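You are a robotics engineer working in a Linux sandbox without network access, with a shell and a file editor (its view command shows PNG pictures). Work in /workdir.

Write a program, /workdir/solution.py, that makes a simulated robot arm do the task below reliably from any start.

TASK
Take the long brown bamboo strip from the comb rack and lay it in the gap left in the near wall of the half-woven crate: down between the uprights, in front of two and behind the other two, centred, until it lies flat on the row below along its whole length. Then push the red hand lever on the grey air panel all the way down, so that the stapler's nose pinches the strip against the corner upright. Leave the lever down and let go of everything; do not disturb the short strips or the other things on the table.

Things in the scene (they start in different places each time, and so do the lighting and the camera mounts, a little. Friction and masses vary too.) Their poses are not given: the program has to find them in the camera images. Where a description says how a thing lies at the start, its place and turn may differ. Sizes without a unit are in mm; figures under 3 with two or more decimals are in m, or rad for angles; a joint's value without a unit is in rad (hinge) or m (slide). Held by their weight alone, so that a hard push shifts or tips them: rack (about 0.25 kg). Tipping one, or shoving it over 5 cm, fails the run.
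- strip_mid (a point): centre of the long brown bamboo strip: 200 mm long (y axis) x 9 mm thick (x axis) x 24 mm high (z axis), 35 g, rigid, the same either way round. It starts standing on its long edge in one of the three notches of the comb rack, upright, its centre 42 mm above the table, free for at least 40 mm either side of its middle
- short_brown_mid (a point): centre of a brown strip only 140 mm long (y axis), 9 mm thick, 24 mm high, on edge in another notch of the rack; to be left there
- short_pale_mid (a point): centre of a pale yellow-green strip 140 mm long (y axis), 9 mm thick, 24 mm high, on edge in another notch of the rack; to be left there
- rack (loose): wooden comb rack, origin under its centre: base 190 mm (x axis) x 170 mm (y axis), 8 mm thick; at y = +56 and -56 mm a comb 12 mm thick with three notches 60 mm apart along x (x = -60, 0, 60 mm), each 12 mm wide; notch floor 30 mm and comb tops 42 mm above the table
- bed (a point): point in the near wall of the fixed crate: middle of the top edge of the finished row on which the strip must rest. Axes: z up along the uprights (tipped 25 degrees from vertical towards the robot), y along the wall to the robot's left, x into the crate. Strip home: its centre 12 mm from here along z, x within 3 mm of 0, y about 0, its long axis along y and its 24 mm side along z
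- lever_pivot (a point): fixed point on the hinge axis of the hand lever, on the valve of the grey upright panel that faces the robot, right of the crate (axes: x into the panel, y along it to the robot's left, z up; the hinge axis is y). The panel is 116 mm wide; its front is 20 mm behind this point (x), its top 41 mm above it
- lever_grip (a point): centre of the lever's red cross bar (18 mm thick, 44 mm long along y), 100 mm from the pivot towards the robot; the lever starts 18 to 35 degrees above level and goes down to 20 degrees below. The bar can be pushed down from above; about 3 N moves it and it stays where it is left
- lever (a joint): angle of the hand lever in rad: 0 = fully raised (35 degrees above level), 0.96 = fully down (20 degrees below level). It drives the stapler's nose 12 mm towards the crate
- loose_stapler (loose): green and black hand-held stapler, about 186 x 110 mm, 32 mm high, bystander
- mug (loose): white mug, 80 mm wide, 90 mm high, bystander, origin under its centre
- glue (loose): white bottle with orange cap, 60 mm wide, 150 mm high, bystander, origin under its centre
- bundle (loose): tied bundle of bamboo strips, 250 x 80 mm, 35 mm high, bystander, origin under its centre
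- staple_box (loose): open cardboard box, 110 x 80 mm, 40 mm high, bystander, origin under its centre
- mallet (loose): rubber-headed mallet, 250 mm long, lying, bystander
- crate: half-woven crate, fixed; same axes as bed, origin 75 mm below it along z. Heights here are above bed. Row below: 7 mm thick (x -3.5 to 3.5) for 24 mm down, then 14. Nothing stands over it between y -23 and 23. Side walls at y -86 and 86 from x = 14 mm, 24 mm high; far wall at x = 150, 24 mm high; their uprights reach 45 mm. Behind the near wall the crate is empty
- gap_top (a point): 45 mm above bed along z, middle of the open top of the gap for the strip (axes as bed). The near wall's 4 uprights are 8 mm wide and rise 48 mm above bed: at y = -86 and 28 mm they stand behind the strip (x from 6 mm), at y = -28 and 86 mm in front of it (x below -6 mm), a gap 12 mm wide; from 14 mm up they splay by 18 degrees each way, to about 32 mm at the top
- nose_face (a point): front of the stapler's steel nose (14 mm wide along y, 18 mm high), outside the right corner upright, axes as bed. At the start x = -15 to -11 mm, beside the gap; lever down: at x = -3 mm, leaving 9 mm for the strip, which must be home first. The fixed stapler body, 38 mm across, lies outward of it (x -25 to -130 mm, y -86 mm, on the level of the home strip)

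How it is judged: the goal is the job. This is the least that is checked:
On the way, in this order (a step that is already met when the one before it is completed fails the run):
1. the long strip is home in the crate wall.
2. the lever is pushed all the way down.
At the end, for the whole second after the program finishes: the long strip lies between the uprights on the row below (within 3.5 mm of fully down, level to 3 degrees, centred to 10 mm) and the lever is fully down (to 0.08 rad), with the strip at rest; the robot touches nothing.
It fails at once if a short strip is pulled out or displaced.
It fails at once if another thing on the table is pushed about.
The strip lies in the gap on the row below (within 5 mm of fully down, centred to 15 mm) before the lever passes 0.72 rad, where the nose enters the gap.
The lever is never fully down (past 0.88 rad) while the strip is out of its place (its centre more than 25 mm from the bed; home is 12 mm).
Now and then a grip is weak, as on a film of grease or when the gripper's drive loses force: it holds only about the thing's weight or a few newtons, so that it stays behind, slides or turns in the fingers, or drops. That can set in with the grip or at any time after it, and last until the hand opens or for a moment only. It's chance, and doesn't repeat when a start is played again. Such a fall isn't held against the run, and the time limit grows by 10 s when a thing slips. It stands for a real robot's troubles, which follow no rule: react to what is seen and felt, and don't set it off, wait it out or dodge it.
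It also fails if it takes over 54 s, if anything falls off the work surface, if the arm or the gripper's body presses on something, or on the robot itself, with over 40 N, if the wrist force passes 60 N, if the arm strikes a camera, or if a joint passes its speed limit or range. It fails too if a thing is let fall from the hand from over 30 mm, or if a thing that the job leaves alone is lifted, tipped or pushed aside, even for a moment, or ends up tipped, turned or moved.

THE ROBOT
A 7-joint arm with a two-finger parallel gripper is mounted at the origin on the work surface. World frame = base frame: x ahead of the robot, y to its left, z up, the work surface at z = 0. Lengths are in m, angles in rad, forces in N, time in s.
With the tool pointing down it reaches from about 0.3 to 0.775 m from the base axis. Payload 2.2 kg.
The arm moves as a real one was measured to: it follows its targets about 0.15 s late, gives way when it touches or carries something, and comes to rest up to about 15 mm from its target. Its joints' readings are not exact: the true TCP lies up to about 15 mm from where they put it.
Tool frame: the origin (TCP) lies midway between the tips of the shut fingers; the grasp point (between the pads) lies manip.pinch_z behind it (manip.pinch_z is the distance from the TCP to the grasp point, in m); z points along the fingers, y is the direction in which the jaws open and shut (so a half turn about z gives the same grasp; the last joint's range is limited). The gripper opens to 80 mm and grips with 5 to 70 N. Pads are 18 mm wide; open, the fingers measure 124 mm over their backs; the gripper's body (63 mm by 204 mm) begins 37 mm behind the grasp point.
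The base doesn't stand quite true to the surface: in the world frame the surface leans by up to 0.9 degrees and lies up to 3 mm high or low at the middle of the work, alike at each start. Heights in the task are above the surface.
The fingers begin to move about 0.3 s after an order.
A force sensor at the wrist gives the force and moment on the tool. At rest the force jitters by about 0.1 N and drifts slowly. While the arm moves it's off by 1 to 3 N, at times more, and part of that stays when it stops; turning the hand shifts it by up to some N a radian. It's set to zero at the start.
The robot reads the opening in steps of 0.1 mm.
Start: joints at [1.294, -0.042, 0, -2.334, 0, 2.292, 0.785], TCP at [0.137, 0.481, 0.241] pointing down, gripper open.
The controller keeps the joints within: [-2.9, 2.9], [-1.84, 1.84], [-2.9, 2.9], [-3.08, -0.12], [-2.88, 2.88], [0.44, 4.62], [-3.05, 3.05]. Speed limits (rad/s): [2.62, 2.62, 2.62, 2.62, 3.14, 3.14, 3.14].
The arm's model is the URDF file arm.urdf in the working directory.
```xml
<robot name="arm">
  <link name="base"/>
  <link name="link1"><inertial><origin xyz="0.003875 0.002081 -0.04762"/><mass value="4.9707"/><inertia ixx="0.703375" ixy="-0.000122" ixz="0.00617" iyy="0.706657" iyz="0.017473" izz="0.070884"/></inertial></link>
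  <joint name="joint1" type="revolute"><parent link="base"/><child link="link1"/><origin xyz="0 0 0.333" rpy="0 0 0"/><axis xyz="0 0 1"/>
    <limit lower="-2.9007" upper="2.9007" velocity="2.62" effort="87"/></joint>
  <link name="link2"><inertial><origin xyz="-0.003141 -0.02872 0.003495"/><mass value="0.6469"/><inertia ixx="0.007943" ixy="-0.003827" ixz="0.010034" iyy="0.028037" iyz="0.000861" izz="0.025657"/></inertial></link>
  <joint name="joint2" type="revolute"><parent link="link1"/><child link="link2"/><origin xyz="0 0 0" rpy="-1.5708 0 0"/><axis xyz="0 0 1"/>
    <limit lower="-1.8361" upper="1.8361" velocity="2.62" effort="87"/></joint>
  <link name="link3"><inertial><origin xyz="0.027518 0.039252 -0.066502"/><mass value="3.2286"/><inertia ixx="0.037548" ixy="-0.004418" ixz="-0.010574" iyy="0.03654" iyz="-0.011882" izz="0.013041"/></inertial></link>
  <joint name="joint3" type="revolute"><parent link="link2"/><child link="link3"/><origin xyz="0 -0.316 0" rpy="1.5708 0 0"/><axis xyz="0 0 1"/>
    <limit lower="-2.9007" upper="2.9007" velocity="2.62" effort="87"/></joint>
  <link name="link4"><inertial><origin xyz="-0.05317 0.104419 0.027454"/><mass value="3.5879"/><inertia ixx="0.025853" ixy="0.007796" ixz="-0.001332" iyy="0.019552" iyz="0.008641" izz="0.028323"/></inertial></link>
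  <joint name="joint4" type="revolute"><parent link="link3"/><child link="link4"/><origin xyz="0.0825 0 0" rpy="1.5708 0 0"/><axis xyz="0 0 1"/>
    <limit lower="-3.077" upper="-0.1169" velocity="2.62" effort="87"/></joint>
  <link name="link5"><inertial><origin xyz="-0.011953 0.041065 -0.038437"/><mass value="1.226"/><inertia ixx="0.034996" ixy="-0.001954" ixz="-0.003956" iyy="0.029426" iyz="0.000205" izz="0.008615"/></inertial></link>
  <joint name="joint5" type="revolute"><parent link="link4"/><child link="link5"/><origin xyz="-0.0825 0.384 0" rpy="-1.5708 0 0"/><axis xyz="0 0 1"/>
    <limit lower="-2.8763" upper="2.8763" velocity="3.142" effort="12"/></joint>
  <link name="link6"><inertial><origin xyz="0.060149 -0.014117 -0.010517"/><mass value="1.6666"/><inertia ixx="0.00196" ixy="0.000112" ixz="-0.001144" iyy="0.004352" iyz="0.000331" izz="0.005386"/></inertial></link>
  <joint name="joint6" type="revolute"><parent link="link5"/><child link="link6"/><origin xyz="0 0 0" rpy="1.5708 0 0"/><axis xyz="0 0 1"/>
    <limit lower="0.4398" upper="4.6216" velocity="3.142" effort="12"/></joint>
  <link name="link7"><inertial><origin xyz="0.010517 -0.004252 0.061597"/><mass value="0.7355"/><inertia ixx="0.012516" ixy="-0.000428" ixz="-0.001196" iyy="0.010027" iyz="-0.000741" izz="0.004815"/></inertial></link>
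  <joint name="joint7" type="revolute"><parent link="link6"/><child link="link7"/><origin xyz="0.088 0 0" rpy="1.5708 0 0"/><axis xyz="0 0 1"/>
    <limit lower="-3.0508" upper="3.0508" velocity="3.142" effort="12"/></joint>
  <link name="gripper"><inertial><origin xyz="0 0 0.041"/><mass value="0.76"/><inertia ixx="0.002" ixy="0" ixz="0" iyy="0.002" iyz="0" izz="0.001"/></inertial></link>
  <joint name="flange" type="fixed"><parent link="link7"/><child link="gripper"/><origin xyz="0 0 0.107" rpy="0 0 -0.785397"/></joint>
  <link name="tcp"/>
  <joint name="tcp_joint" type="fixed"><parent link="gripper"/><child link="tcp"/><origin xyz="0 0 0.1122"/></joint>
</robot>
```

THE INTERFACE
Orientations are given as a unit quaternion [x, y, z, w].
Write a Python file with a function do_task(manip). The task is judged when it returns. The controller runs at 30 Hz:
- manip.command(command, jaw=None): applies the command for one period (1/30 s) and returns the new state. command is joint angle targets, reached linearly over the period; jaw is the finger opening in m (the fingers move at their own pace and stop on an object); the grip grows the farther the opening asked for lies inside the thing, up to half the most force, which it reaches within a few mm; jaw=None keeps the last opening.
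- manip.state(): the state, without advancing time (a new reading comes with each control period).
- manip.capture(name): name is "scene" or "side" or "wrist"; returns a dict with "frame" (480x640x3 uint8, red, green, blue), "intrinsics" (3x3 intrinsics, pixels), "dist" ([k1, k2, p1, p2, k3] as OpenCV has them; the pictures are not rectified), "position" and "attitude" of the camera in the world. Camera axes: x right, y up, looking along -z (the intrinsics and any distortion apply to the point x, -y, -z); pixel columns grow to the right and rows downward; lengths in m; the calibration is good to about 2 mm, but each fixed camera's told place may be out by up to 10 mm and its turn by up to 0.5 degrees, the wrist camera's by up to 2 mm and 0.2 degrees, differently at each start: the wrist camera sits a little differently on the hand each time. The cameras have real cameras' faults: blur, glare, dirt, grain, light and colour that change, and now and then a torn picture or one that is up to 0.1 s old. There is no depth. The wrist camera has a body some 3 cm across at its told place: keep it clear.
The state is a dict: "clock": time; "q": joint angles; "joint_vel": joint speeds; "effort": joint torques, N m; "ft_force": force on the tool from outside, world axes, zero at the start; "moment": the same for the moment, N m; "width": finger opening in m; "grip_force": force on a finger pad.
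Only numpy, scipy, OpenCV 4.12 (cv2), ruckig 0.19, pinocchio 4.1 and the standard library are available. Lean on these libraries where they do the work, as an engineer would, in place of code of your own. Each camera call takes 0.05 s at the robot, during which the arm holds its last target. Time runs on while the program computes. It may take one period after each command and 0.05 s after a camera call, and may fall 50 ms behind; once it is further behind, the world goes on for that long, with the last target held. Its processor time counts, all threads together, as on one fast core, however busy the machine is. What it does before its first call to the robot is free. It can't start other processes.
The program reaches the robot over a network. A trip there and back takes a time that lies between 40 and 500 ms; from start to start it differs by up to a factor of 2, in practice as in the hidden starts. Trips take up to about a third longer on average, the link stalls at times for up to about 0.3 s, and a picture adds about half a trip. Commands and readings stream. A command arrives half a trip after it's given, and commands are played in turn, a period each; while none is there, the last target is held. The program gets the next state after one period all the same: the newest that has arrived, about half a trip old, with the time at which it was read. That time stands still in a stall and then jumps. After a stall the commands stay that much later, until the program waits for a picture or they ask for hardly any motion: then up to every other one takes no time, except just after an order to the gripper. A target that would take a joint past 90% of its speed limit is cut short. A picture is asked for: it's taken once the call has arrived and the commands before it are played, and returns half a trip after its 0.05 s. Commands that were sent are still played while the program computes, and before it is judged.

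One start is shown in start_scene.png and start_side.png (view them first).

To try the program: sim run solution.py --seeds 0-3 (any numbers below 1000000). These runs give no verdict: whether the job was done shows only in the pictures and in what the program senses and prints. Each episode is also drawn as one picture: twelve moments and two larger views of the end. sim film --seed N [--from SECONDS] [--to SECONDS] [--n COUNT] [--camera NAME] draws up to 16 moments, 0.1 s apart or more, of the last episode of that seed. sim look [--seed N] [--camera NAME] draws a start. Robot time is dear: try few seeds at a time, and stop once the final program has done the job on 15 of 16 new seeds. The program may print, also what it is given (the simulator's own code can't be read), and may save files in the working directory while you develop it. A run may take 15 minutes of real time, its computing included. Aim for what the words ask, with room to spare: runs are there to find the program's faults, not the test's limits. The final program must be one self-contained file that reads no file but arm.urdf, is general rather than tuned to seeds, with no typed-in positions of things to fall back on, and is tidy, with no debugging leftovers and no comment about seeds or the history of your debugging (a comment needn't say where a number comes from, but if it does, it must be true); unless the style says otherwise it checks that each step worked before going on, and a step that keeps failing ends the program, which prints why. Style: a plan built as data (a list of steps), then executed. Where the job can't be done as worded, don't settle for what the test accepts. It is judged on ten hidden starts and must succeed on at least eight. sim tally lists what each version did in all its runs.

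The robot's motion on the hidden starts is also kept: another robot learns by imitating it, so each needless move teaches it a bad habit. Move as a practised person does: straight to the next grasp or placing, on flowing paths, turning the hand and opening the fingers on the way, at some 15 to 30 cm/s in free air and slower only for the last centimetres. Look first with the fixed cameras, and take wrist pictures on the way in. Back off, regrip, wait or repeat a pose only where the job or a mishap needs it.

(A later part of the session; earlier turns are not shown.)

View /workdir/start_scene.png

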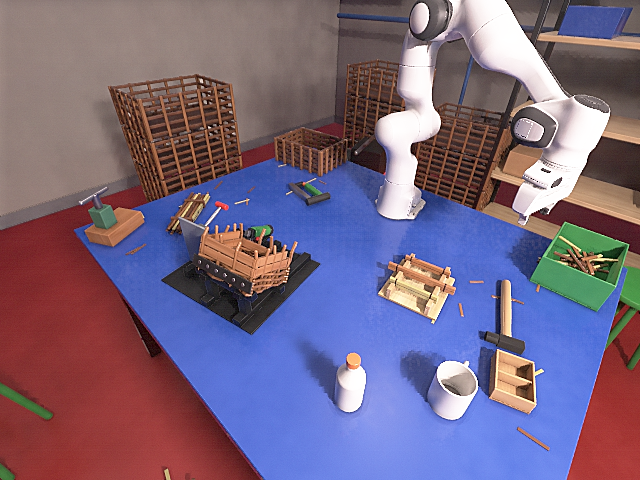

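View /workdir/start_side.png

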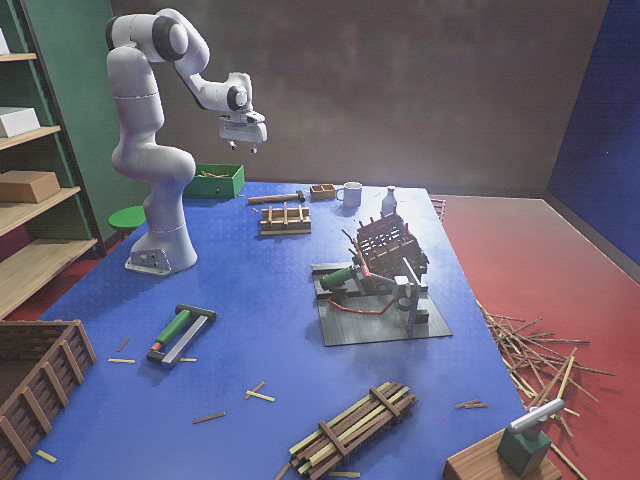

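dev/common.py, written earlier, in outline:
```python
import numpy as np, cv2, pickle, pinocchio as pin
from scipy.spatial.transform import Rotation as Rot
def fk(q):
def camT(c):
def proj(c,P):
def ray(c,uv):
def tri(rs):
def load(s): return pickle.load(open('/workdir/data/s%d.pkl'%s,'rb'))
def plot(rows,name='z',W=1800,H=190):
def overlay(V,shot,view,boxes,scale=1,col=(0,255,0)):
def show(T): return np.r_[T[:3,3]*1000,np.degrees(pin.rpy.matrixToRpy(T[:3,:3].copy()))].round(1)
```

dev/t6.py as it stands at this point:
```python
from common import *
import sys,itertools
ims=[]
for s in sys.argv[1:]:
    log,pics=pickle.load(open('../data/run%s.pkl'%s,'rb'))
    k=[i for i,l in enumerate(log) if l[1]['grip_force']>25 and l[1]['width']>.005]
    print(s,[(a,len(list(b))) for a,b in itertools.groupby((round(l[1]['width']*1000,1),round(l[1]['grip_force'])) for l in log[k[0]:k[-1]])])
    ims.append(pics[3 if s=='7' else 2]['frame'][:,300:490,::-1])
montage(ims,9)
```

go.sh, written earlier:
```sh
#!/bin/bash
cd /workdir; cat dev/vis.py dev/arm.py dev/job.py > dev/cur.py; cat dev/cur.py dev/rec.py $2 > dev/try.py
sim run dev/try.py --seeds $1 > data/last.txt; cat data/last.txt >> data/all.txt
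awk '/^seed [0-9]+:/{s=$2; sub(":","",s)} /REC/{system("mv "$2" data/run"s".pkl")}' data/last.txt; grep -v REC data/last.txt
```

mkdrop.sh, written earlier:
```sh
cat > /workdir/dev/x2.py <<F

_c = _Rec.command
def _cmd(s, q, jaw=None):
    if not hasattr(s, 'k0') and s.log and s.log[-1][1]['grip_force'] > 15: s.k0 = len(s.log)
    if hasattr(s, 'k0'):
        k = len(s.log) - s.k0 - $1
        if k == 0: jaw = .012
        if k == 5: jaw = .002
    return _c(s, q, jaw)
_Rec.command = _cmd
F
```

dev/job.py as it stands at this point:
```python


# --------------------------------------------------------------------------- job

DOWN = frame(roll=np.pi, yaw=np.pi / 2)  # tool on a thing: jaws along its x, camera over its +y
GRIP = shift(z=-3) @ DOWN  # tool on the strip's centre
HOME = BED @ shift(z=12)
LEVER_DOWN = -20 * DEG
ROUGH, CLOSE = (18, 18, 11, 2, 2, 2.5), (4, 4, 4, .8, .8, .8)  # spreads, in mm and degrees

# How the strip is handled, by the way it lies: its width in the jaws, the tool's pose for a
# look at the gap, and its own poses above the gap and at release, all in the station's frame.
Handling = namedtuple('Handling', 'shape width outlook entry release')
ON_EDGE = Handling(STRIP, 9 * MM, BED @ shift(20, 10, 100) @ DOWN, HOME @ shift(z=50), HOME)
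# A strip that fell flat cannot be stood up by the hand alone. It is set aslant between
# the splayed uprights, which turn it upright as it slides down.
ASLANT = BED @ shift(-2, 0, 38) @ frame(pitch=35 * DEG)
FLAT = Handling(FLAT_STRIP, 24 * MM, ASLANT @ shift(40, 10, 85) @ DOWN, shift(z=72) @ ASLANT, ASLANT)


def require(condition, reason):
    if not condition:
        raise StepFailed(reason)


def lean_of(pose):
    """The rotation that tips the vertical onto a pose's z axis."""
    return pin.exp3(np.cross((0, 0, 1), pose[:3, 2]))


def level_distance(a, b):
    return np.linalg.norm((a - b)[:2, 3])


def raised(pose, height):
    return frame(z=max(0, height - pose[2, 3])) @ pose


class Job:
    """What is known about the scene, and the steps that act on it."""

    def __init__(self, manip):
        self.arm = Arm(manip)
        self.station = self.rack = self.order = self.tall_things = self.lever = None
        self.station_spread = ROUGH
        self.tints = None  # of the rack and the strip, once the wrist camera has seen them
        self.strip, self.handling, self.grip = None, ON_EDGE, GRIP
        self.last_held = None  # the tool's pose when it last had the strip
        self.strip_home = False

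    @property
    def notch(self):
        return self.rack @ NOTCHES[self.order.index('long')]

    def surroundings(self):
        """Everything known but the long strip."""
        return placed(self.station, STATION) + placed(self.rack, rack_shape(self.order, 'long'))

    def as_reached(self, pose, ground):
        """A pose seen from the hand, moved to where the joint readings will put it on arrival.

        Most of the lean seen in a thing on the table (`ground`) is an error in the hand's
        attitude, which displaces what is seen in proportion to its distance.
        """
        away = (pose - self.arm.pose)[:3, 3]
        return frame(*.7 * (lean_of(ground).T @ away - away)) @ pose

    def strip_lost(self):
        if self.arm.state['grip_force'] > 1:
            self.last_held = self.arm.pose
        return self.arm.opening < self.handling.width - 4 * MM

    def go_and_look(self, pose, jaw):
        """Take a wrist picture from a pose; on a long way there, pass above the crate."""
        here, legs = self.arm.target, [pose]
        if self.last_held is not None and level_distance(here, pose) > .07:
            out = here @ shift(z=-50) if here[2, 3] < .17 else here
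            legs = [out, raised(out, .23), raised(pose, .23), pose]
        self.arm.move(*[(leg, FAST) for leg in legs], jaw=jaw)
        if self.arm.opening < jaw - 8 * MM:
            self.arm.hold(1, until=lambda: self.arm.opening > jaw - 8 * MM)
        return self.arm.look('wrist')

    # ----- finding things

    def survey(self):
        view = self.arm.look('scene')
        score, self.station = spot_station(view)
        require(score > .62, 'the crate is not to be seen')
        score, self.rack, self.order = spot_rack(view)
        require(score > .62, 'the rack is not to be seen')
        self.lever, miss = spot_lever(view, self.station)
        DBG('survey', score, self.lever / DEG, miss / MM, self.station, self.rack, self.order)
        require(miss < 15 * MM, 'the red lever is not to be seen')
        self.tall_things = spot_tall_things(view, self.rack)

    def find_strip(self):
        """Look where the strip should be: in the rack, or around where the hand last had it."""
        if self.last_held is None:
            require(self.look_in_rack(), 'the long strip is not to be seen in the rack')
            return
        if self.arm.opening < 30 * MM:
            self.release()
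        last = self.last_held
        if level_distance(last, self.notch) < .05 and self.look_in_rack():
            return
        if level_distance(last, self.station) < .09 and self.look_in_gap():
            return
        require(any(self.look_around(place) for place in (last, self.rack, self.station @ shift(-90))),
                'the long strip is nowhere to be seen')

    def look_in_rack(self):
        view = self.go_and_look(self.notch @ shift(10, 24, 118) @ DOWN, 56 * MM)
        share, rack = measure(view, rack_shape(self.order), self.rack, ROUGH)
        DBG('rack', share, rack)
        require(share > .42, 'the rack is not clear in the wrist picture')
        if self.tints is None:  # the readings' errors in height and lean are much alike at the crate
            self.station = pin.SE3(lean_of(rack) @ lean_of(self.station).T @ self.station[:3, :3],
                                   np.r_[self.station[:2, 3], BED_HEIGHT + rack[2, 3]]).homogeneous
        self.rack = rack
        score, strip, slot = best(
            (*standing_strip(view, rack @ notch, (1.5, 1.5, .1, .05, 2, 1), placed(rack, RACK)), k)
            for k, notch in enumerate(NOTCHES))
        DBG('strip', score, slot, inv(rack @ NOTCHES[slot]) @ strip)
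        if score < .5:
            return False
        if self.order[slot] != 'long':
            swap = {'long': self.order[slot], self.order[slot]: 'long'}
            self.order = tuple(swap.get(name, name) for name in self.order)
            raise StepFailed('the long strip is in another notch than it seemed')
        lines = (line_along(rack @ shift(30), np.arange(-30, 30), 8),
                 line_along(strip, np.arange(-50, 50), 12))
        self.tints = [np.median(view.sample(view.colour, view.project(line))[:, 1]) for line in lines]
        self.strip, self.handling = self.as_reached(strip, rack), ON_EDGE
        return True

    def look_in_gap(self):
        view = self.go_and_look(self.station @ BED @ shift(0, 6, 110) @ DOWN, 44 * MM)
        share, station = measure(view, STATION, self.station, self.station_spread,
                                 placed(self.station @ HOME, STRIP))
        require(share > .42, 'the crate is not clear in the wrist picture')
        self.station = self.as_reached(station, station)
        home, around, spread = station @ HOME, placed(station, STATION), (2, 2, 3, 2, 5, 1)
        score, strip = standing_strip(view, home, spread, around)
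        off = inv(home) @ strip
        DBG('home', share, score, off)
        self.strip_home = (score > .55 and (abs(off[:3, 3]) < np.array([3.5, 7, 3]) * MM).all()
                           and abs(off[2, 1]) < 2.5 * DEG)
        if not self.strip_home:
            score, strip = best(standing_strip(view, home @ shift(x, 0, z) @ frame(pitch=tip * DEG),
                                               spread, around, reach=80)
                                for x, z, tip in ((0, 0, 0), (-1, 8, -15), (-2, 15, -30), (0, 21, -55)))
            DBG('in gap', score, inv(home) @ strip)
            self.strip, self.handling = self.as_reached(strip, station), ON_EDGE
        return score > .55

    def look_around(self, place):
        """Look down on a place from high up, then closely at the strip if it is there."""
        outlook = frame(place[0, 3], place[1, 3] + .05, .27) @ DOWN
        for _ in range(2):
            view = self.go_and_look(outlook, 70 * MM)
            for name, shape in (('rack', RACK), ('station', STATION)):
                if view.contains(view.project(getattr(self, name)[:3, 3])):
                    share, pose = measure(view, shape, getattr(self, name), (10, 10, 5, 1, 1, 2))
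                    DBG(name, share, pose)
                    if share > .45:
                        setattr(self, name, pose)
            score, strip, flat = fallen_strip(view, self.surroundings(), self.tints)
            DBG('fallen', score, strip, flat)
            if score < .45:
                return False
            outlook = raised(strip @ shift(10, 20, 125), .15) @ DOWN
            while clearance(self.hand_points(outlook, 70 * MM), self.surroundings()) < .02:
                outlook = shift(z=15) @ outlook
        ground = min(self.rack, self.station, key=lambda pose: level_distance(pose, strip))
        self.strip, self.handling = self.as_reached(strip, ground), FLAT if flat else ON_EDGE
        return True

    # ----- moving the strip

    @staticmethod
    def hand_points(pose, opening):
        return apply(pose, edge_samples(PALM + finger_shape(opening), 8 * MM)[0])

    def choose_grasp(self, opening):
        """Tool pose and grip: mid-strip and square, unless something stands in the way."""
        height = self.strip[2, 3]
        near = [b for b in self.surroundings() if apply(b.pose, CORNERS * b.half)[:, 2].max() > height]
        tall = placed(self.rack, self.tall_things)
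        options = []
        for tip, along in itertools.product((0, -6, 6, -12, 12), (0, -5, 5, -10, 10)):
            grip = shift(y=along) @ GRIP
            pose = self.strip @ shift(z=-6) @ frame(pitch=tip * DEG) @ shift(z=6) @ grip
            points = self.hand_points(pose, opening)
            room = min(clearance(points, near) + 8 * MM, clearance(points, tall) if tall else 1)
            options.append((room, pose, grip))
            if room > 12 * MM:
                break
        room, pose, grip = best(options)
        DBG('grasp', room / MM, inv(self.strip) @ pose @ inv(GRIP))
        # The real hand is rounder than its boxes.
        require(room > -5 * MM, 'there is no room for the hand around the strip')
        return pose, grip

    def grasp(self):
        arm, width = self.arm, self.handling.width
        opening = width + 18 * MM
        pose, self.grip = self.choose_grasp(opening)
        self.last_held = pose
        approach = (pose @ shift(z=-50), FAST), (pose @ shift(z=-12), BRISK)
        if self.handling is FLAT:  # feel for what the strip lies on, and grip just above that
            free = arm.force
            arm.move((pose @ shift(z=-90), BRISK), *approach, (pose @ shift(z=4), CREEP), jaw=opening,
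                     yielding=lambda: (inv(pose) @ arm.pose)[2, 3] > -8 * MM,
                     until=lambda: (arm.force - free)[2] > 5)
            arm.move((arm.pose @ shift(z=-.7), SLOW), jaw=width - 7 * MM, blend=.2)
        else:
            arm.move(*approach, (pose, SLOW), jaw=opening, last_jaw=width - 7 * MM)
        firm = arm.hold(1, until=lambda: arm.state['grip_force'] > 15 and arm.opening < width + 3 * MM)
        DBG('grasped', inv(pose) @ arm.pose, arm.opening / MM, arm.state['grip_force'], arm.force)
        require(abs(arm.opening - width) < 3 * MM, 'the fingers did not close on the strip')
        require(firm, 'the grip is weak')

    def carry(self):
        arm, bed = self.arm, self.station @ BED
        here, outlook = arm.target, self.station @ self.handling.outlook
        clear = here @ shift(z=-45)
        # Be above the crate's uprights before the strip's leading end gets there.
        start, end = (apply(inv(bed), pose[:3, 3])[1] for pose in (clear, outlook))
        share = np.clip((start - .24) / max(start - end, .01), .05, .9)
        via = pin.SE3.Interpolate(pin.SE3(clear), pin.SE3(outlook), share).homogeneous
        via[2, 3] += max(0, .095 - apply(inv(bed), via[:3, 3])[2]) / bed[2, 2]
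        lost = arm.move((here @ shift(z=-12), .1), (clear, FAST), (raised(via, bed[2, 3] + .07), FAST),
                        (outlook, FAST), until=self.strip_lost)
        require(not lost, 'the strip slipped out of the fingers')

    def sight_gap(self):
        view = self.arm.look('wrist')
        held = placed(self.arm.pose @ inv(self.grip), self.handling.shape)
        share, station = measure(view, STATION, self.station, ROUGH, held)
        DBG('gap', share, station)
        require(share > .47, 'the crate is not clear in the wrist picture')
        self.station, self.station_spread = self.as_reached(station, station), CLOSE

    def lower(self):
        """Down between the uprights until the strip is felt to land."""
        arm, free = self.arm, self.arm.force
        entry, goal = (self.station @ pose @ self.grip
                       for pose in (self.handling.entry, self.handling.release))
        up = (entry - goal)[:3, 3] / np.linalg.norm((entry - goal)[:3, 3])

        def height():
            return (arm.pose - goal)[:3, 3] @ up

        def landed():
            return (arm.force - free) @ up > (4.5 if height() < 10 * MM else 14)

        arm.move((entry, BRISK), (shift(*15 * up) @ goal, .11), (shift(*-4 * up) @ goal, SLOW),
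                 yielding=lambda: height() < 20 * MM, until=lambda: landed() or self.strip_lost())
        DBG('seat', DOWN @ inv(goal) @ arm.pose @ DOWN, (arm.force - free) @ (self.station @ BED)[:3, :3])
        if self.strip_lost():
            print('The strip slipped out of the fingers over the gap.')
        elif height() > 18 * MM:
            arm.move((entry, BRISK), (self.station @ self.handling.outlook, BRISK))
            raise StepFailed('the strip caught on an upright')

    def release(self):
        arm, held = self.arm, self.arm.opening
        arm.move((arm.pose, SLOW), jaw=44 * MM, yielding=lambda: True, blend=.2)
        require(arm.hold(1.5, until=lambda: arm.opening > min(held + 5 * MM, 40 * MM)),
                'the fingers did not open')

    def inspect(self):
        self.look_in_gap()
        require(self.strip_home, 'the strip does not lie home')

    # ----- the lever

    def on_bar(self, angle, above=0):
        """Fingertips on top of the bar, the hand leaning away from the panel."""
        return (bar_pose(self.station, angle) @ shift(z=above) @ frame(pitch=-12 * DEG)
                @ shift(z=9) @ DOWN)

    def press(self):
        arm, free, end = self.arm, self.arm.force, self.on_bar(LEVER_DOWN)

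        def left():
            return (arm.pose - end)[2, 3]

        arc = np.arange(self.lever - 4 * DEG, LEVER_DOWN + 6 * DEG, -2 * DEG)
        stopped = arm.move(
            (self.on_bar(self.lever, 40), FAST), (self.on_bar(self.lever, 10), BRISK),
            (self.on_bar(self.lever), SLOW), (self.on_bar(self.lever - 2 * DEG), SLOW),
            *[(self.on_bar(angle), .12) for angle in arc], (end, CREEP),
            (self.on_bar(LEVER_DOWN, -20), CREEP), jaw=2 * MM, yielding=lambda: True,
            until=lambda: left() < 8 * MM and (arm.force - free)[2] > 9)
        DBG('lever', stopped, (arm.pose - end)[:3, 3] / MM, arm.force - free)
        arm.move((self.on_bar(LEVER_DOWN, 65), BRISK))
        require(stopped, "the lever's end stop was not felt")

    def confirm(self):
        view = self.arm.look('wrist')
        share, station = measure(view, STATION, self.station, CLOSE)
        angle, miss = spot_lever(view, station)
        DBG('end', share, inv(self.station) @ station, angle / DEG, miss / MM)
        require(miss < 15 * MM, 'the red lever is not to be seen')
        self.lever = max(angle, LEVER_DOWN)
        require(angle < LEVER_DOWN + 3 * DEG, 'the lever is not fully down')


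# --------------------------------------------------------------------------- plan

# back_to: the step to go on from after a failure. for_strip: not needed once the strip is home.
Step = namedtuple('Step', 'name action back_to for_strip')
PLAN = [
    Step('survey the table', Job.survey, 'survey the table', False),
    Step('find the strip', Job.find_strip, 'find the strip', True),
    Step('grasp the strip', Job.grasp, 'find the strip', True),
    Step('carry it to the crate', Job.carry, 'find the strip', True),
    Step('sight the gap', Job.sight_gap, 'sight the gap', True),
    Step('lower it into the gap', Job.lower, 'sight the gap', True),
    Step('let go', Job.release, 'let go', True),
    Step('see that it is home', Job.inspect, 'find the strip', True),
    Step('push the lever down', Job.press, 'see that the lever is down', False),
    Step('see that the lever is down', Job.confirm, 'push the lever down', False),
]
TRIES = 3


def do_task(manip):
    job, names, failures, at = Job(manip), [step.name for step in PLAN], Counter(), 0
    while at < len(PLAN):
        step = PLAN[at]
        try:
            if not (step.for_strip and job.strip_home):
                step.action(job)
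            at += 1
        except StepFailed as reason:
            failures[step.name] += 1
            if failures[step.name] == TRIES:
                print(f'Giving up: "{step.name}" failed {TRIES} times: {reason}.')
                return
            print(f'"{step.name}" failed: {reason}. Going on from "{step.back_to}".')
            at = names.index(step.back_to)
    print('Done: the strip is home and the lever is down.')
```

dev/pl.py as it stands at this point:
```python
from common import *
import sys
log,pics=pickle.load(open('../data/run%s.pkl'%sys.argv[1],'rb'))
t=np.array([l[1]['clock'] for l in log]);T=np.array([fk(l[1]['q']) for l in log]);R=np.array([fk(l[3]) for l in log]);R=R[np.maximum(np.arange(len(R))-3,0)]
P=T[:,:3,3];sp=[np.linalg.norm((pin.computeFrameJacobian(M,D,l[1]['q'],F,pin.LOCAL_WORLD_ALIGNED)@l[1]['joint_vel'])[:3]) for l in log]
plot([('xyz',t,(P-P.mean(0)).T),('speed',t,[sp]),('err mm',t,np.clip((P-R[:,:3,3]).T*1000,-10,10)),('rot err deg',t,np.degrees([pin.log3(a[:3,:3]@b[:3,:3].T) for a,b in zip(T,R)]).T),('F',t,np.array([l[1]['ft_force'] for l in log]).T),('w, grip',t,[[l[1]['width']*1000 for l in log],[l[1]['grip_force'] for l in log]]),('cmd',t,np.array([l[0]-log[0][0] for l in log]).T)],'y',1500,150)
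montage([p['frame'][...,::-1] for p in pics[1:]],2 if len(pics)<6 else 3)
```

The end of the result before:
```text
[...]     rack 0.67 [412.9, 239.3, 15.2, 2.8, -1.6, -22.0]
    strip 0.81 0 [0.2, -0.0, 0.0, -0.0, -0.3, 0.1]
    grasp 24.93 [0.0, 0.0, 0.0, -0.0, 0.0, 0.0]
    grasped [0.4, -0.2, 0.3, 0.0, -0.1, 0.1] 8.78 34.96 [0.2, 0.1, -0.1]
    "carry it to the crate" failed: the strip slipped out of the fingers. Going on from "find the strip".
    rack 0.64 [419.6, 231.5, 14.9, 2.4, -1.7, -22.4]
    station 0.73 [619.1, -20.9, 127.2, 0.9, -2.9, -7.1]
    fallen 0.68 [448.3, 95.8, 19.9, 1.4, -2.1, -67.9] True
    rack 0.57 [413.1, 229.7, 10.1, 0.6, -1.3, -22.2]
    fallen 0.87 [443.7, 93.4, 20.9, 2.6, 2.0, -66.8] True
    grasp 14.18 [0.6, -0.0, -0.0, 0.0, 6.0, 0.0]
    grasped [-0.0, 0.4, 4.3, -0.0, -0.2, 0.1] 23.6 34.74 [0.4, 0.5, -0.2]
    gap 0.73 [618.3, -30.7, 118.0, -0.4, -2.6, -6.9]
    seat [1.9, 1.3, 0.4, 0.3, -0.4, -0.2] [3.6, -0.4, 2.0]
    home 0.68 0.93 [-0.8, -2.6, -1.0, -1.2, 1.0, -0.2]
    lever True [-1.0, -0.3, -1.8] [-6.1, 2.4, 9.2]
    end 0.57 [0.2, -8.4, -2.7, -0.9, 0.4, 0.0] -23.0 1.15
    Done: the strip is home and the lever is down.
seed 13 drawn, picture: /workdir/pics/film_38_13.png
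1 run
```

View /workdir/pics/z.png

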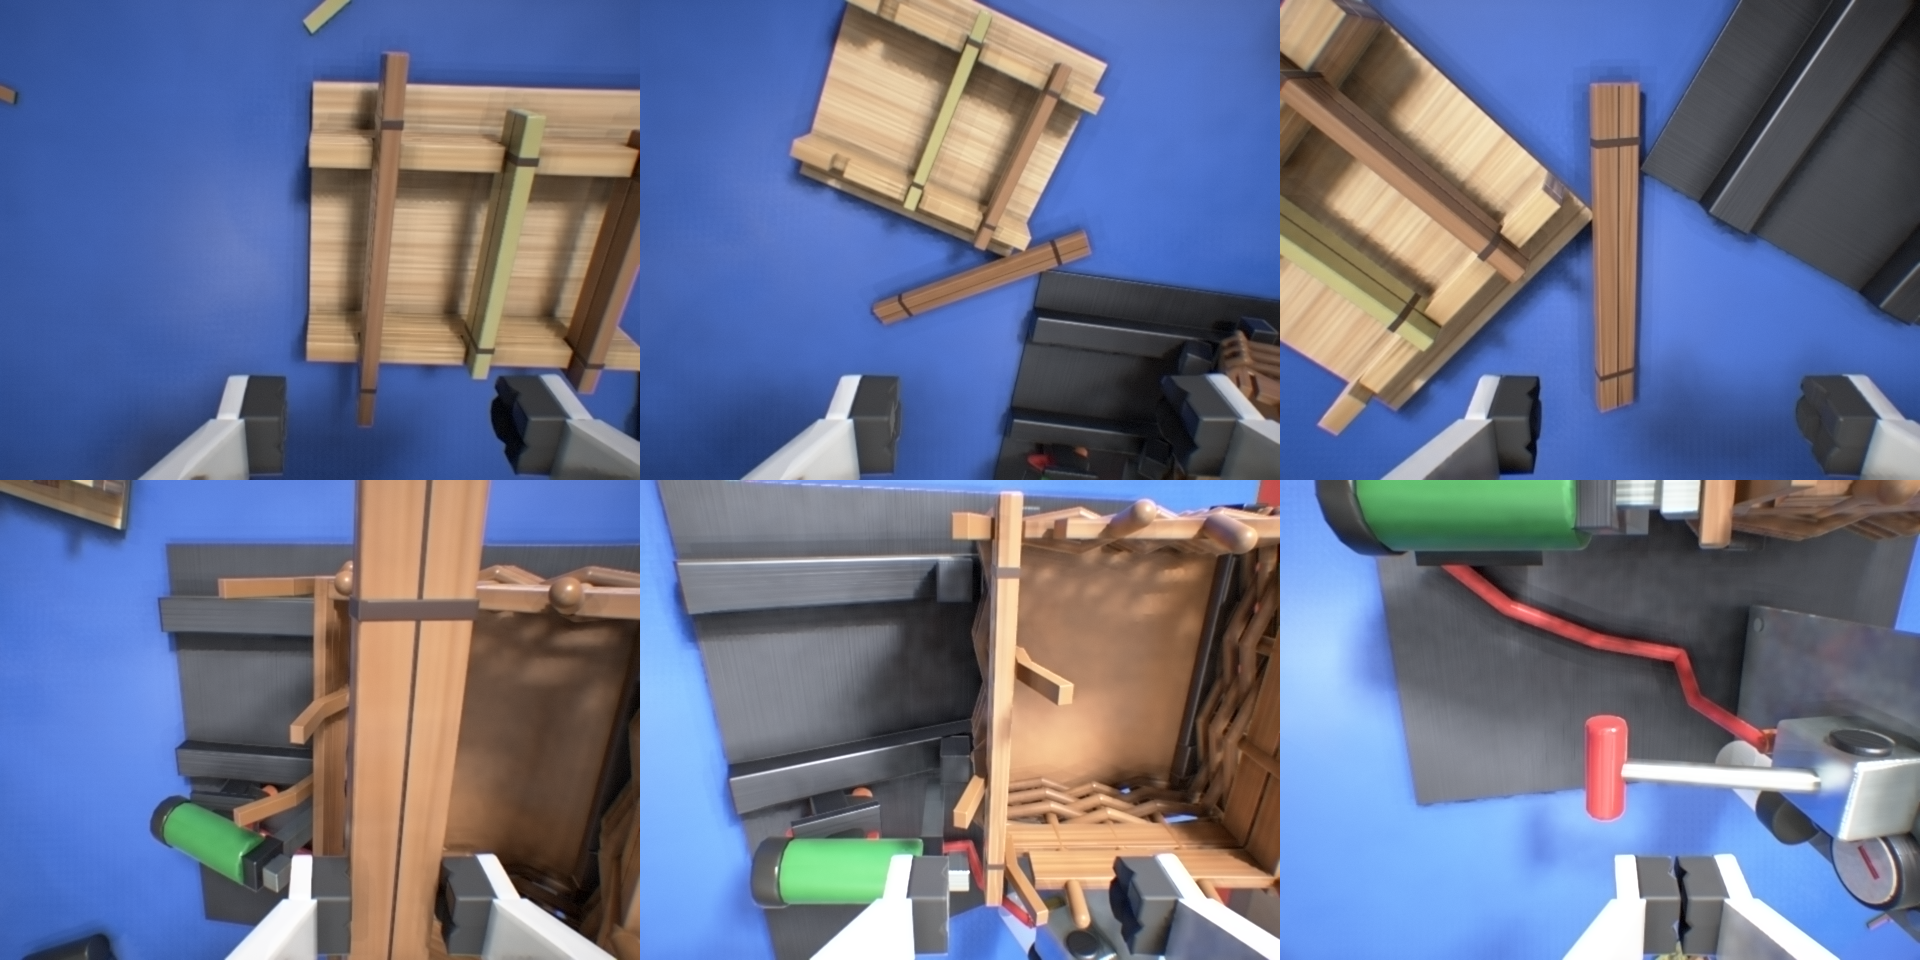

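```bash
cd /workdir/dev; python3 - <<'E'
s=open('job.py').read()
s=s.replace("shift(-2, 0, 38)","shift(-1, 0, 36)")
s=s.replace('''            arm.move((pose @ shift(z=-90), BRISK), *approach, (pose @ shift(z=4), CREEP), jaw=opening,
                     yielding=lambda: (inv(pose) @ arm.pose)[2, 3] > -8 * MM,
                     until=lambda: (arm.force - free)[2] > 5)
''','''            if not arm.move((pose @ shift(z=-90), BRISK), *approach, (pose @ shift(z=9), CREEP),
                            jaw=opening, yielding=lambda: (inv(pose) @ arm.pose)[2, 3] > -8 * MM,
                            until=lambda: (arm.force - free)[2] > 5):
                self.grip = self.grip @ shift(z=5)
''')
open('job.py','w').write(s)
E
for p in "12 0" "14 9" "15 38" "16 62"; do set -- $p; sh mkdrop.sh $2; ./go.sh $1 dev/x2.py | grep -vE "survey|1 run"; done
cat > mp.py <<'E'
from common import *
import sys
ims=[]
for s in sys.argv[1:]:
    log,pics=pickle.load(open('../data/run%s.pkl'%s,'rb'))
    for i,p in enumerate(pics[:8]):
        if i>1: im=cv2.resize(p['frame'][...,::-1],None,fx=.5,fy=.5,interpolation=cv2.INTER_AREA);cv2.putText(im,'%s/%d'%(s,i),(3,16),0,.6,(0,255,255),2);ims.append(im)
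    ims+=[ims[0]*0]*(-len(ims)%6)
montage(ims,6)
E
python3 mp.py 12 14 15 16
```

View /workdir/pics/z.png

```text
seed 12: ran (18.47 s, 0.48 s of it while the program computed)
  : {'wrist_N': 13.51, 'joint_speed': 0.46}
    rack 0.69 [403.8, 352.7, 15.7, 0.7, -2.4, 18.8]
    strip 0.82 1 [0.0, 5.6, -0.0, 0.0, -0.8, 0.1]
    grasp 19.86 [-0.0, 0.0, 0.0, -0.0, 0.0, 0.0]
    grasped [-0.8, -1.1, 4.5, 0.1, -0.1, 0.0] 8.78 35.0 [-0.2, -0.0, -0.3]
    "carry it to the crate" failed: the strip slipped out of the fingers. Going on from "find the strip".
    rack 0.71 [404.6, 353.1, 15.7, 0.9, -1.8, 18.6]
    strip 0.94 1 [0.4, 7.9, -0.0, 0.0, -0.5, 0.1]
    grasp 20.8 [-0.0, 0.0, 0.0, 0.0, 0.0, 0.0]
    grasped [-0.0, -0.4, -0.3, 0.1, -0.1, 0.0] 8.78 35.0 [0.1, 0.5, -0.1]
    gap 0.68 [602.6, 21.2, 121.5, 1.5, -1.3, -8.6]
    seat [-0.6, -0.1, 1.2, 0.0, 0.1, -0.2] [-5.8, -1.7, 13.2]
    home 0.65 0.83 [-0.7, -0.0, -0.3, -1.2, 0.2, -0.2]
    lever True [-2.4, 0.4, -1.9] [-7.4, 2.2, 10.3]
    end 0.56 [1.9, -6.5, -3.3, -1.4, 0.0, -0.4] -22.0 0.21
    Done: the strip is home and the lever is down.
seed 12 drawn, picture: /workdir/pics/film_39_12.png
seed 14: ran (28.27 s, 3.03 s of it while the program computed)
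  : {'wrist_N': 10.02, 'joint_speed': 0.41}
    rack 0.64 [482.9, 152.0, 12.3, 1.4, -2.1, -14.0]
    strip 0.76 1 [0.0, 0.9, -0.0, 0.0, -0.6, 0.1]
    grasp 20.31 [0.0, 0.0, -0.0, 0.0, 0.0, 0.0]
    grasped [0.0, -0.1, -0.2, 0.1, -0.1, 0.1] 8.78 34.96 [0.4, 0.6, -0.1]
    "carry it to the crate" failed: the strip slipped out of the fingers. Going on from "find the strip".
    rack 0.52 [483.9, 151.4, 12.4, 1.4, -1.8, -14.1]
    strip 0.34 2 [-0.2, 19.6, -0.0, -0.0, -0.8, 0.1]
    rack 0.63 [487.0, 150.5, 16.0, 1.6, -2.0, -14.3]
    fallen 0.79 [513.9, 137.9, 57.4, 0.3, -0.9, -13.1] True
    rack 0.58 [484.7, 149.7, 12.5, 1.0, -1.7, -14.2]
    fallen 0.93 [510.7, 139.3, 60.4, 2.4, -0.2, -13.0] True
    grasp 4.38 [-1.2, 10.0, -0.1, -0.0, -12.0, 0.0]
    grasped [0.6, 3.8, -2.6, -0.3, 0.2, 0.2] 16.99 0.73 [-0.3, 0.2, 1.4]
    "grasp the strip" failed: the fingers did not close on the strip. Going on from "find the strip".
    rack 0.5 [484.1, 151.1, 13.0, 1.2, -1.3, -14.2]
    strip 0.12 1 [-0.5, 20.7, 0.0, -0.0, 0.2, -0.3]
    rack 0.58 [487.3, 149.6, 15.0, 0.8, -1.7, -14.4]
    fallen 0.83 [524.3, 134.7, 57.6, 0.3, -1.2, -14.4] True
    rack 0.61 [484.7, 149.5, 12.2, 1.1, -1.6, -14.2]
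    fallen 0.91 [521.2, 135.8, 57.8, 1.1, -0.2, -14.1] True
    grasp 5.44 [0.0, -10.0, -0.0, 0.0, 0.0, 0.0]
    grasped [0.8, 3.1, -10.2, -0.3, 0.2, 0.2] 16.99 0.94 [2.0, -0.4, 1.9]
    "grasp the strip" failed: the fingers did not close on the strip. Going on from "find the strip".
    rack 0.55 [482.6, 151.7, 13.0, 1.2, -1.3, -14.3]
    strip 0.09 1 [-0.1, 20.8, 0.0, -0.0, 0.1, -0.0]
    rack 0.54 [485.8, 149.4, 14.4, 1.1, -1.3, -14.5]
    fallen 0.88 [520.9, 135.6, 58.4, 0.8, -1.2, -14.5] True
    rack 0.58 [483.1, 150.2, 12.2, 1.0, -1.7, -14.3]
    fallen 0.96 [518.1, 137.0, 57.7, 1.0, -0.1, -14.2] True
    grasp 4.03 [-1.2, 10.0, -0.1, 0.0, -12.0, 0.0]
    grasped [-0.1, 1.4, -6.5, -0.1, 0.1, -0.0] 17.1 2.5 [-1.6, 0.4, 1.6]
    Giving up: "grasp the strip" failed 3 times: the fingers did not close on the strip.
seed 14 drawn, picture: /workdir/pics/film_40_14.png
seed 15: ran (29.1 s, 3.22 s of it while the program computed)
  : {'wrist_N': 2.77, 'joint_speed': 0.5}
    rack 0.7 [508.6, 195.0, 14.0, 0.5, -2.1, 5.5]
    strip 0.78 1 [-0.2, 7.6, -0.0, -0.0, -1.3, 0.1]
    grasp 19.82 [-0.0, 0.0, 0.0, -0.0, -0.0, 0.0]
    grasped [-0.3, 0.1, 0.5, 0.1, -0.1, -0.1] 8.78 34.98 [-0.1, 0.1, 0.8]
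    "carry it to the crate" failed: the strip slipped out of the fingers. Going on from "find the strip".
    station 0.66 [588.1, -97.4, 119.8, 0.3, -1.8, -13.4]
    fallen 0.96 [529.6, -51.9, 41.1, 0.4, -0.9, -11.7] True
    station 0.71 [585.5, -95.2, 119.7, 0.0, -2.1, -13.2]
    fallen 0.0 None None
    rack 0.72 [512.1, 192.7, 16.5, 0.2, -2.2, 5.2]
    fallen 0.0 None None
    station 0.72 [588.2, -98.8, 118.3, 0.2, -1.5, -13.2]
    fallen 0.8 [528.9, -53.4, 40.1, 0.1, -1.8, -11.5] True
    station 0.72 [585.5, -94.9, 119.5, 0.0, -2.0, -13.3]
    fallen 0.0 None None
    "find the strip" failed: the long strip is nowhere to be seen. Going on from "find the strip".
    station 0.67 [587.9, -96.7, 120.5, 0.2, -2.0, -13.4]
    fallen 0.95 [529.6, -52.3, 40.1, 0.1, -0.8, -11.7] True
    station 0.69 [585.6, -95.3, 119.4, 0.0, -2.0, -13.2]
    fallen 0.0 None None
    rack 0.77 [512.2, 192.5, 16.0, 0.0, -1.9, 5.3]
    fallen 0.0 None None
    station 0.76 [587.7, -99.1, 118.3, 0.2, -1.5, -13.2]
    fallen 0.0 None None
    "find the strip" failed: the long strip is nowhere to be seen. Going on from "find the strip".
    station 0.71 [587.8, -96.4, 121.1, 0.2, -2.1, -13.5]
    fallen 0.96 [529.5, -51.8, 41.0, 0.4, -0.8, -11.7] True
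    station 0.71 [585.6, -95.3, 119.6, -0.0, -2.0, -13.2]
    fallen 0.04 [516.9, -99.8, 108.5, 31.9, 0.5, 3.3] True
    rack 0.76 [512.2, 192.6, 16.2, 0.2, -2.3, 5.3]
    fallen 0.0 None None
    station 0.76 [587.6, -99.2, 118.2, 0.2, -1.6, -13.3]
    fallen 0.0 None None
    Giving up: "find the strip" failed 3 times: the long strip is nowhere to be seen.
seed 15 drawn, picture: /workdir/pics/film_41_15.png
seed 16: ran (25.31 s, 3.02 s of it while the program computed)
  : {'wrist_N': 36.07, 'joint_speed': 0.56}
    rack 0.71 [504.3, 289.7, 16.1, -0.4, -2.4, 33.6]
    strip 0.87 1 [0.1, 4.9, -0.0, 0.0, -0.0, 0.1]
    grasp 20.12 [-0.0, 0.0, 0.0, 0.0, 0.0, 0.0]
    grasped [-0.2, -0.2, 0.5, 0.2, -0.0, 0.0] 8.78 35.0 [0.4, -0.1, 0.0]
    gap 0.74 [560.1, -111.7, 119.4, 0.1, -1.7, -4.4]
    seat [3.6, 7.0, 58.0, 0.3, 0.0, -0.1] [-0.4, 0.7, -0.8]
    The strip slipped out of the fingers over the gap.
    home 0.63 0.0 [-0.3, -12.9, -0.3, 0.4, 2.4, -0.3]
    in gap 0.57 [0.4, 33.9, 22.3, 0.1, -62.5, -0.2]
    "see that it is home" failed: the strip does not lie home. Going on from "find the strip".
    home 0.61 0.0 [-0.4, -26.2, 0.2, 0.1, 2.3, -0.1]
    in gap 0.48 [-2.5, 33.2, 15.6, 0.1, -26.8, 0.6]
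    station 0.53 [564.8, -116.9, 117.6, 0.0, -1.4, -4.8]
    fallen 0.71 [549.8, -80.8, 149.8, -1.3, -4.1, -5.5] True
    station 0.55 [562.8, -116.7, 116.6, -0.2, -2.0, -4.5]
    fallen 0.79 [548.6, -80.8, 145.2, -0.5, 5.6, -5.5] False
    grasp 12.29 [-1.2, -5.0, -0.1, 0.0, -12.0, 0.0]
    "grasp the strip" failed: the hand ran into something. Going on from "find the strip".
    home 0.54 0.0 [-0.6, -25.9, -0.4, 0.4, 2.4, -0.1]
    in gap 0.0 [-0.8, -36.0, -0.3, -0.1, 1.9, 0.1]
    station 0.58 [563.1, -116.8, 117.3, -0.3, -2.0, -4.6]
    fallen 0.72 [549.0, -81.3, 144.6, -0.7, 4.8, -5.3] False
    station 0.57 [562.4, -118.3, 115.7, -0.4, -2.3, -4.5]
    fallen 0.88 [548.9, -85.4, 134.4, -6.6, 2.7, -5.5] False
    grasp 12.05 [-0.6, -5.0, -0.0, -0.0, -6.0, 0.0]
    "grasp the strip" failed: the hand ran into something. Going on from "find the strip".
    home 0.54 0.0 [-0.6, -26.2, 0.4, -0.6, 1.8, 0.3]
    in gap 0.01 [-1.7, 5.3, 7.3, 0.2, -13.6, -0.2]
    station 0.58 [563.2, -117.0, 117.2, -0.3, -2.0, -4.6]
    fallen 0.72 [550.4, -83.9, 143.6, -4.1, -2.2, -5.9] True
    station 0.53 [563.2, -116.1, 116.7, -0.2, -2.1, -4.4]
    fallen 0.88 [551.1, -84.0, 136.0, -5.8, -2.4, -5.5] False
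    grasp 11.96 [-1.2, -5.0, -0.1, 0.0, -12.0, 0.0]
    Giving up: "grasp the strip" failed 3 times: the hand ran into something.
seed 16 drawn, picture: /workdir/pics/film_42_16.png
```

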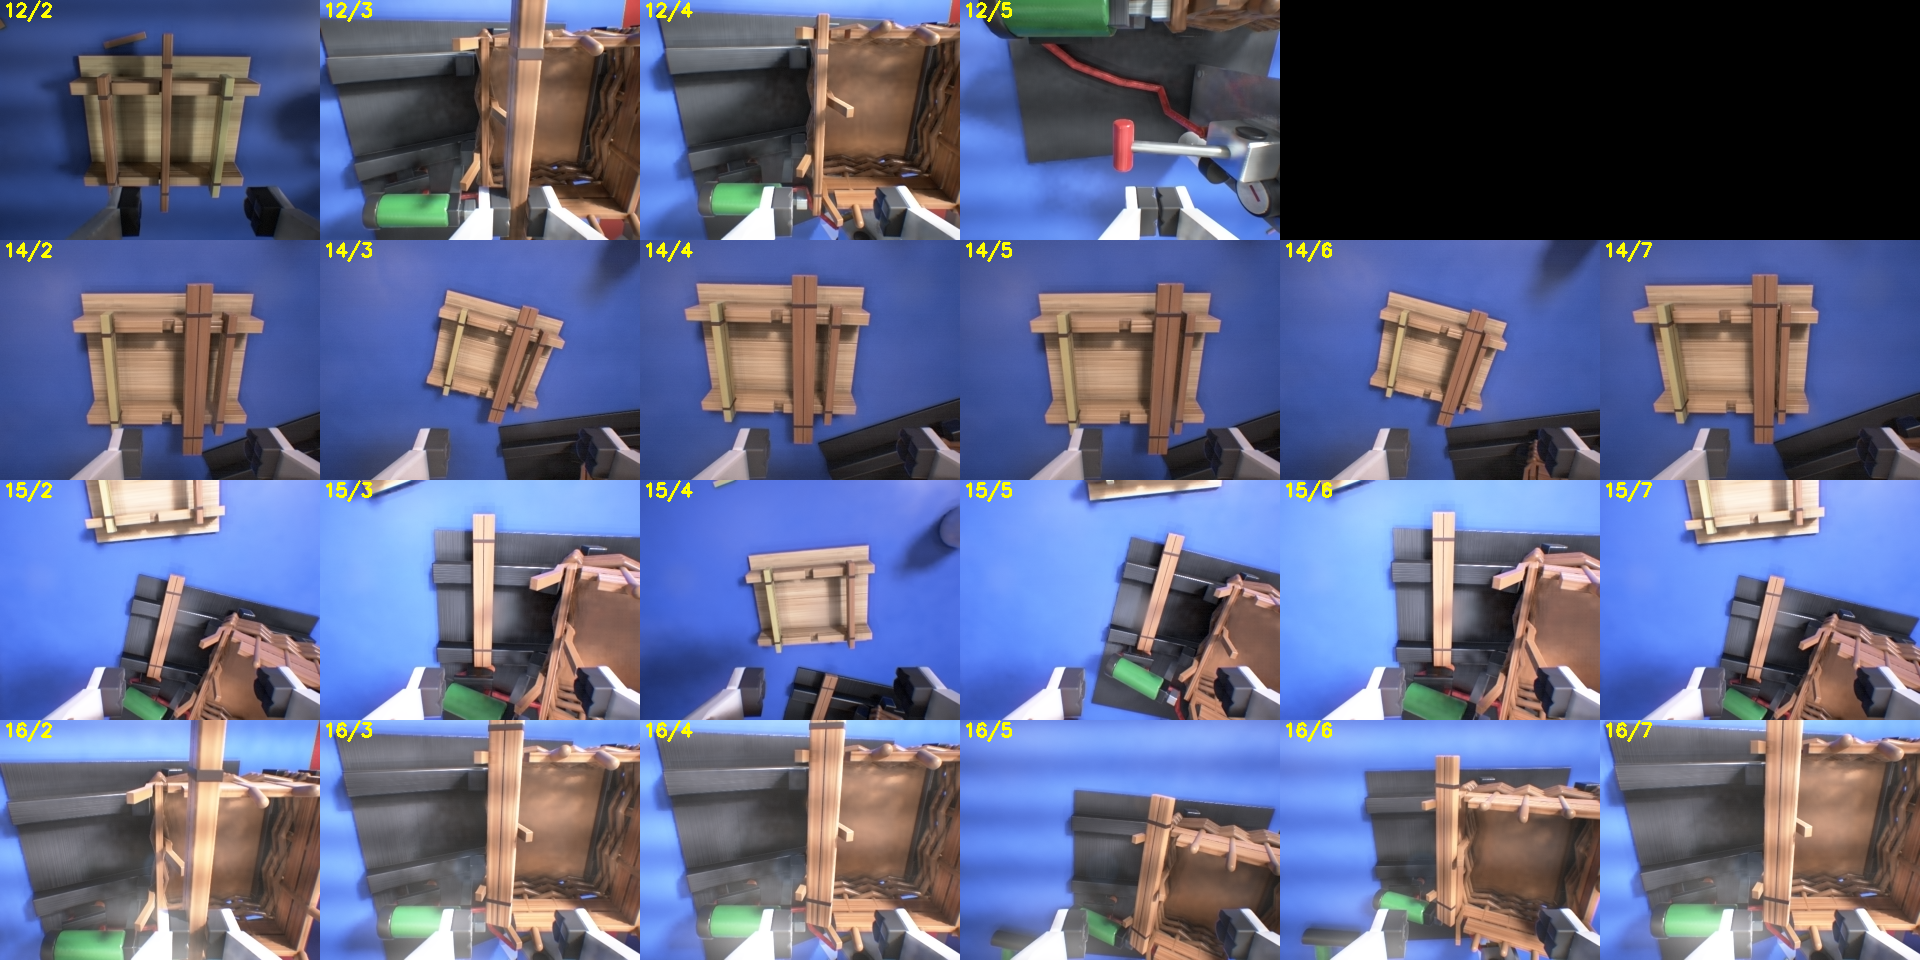

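```bash
cd /workdir/dev; for s in 12 14 15 16; do cp ../data/run$s.pkl ../data/run90$s.pkl; done; python3 - <<'E'
from common import *
log,pics=pickle.load(open('../data/run12.pkl','rb'));k=pics[1]['k']
for l in log[k+14:k+56:2]:print(round(l[1]['clock'],3),(fk(l[3])[2,3]*1000).round(1),(fk(l[0])[2,3]*1000).round(1),(fk(l[1]['q'])[2,3]*1000).round(1),l[1]['width'])
E
python3 t6.py 0 10 11 17
```

```text
2.483 96.9 88.3 126.2 0.045942000000000004
2.558 86.2 79.3 110.2 0.038646
2.625 77.2 72.5 97.3 0.032034
2.692 70.2 67.7 86.3 0.028272000000000002
2.7 65.0 63.7 85.0 0.028044000000000003
2.7 61.4 60.1 85.0 0.028044000000000003
2.892 58.8 57.5 65.8 0.027018
2.958 56.9 56.4 63.8 0.027018
3.025 55.7 55.0 63.8 0.027018
3.092 55.1 53.0 63.8 0.027018
3.15 54.9 51.8 62.9 0.027018
3.225 54.9 51.8 60.4 0.027018
3.292 54.9 56.2 57.6 0.027018
3.358 54.9 56.5 55.1 0.027018
3.425 54.9 56.6 52.8 0.024852000000000003
3.492 54.9 56.6 51.0 0.019266000000000002
3.558 54.9 56.6 50.1 0.012882000000000001
3.625 54.9 56.6 50.3 0.008778000000000001
3.692 55.0 62.9 50.3 0.008778000000000001
3.758 55.8 67.8 50.4 0.008778000000000001
3.825 58.2 76.0 50.4 0.008778000000000001
0 [((8.8, 35), 115)]
10 [((8.8, 35), 119)]
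11 [((8.8, 35), 125)]
17 [((8.8, 35), 119)]
```

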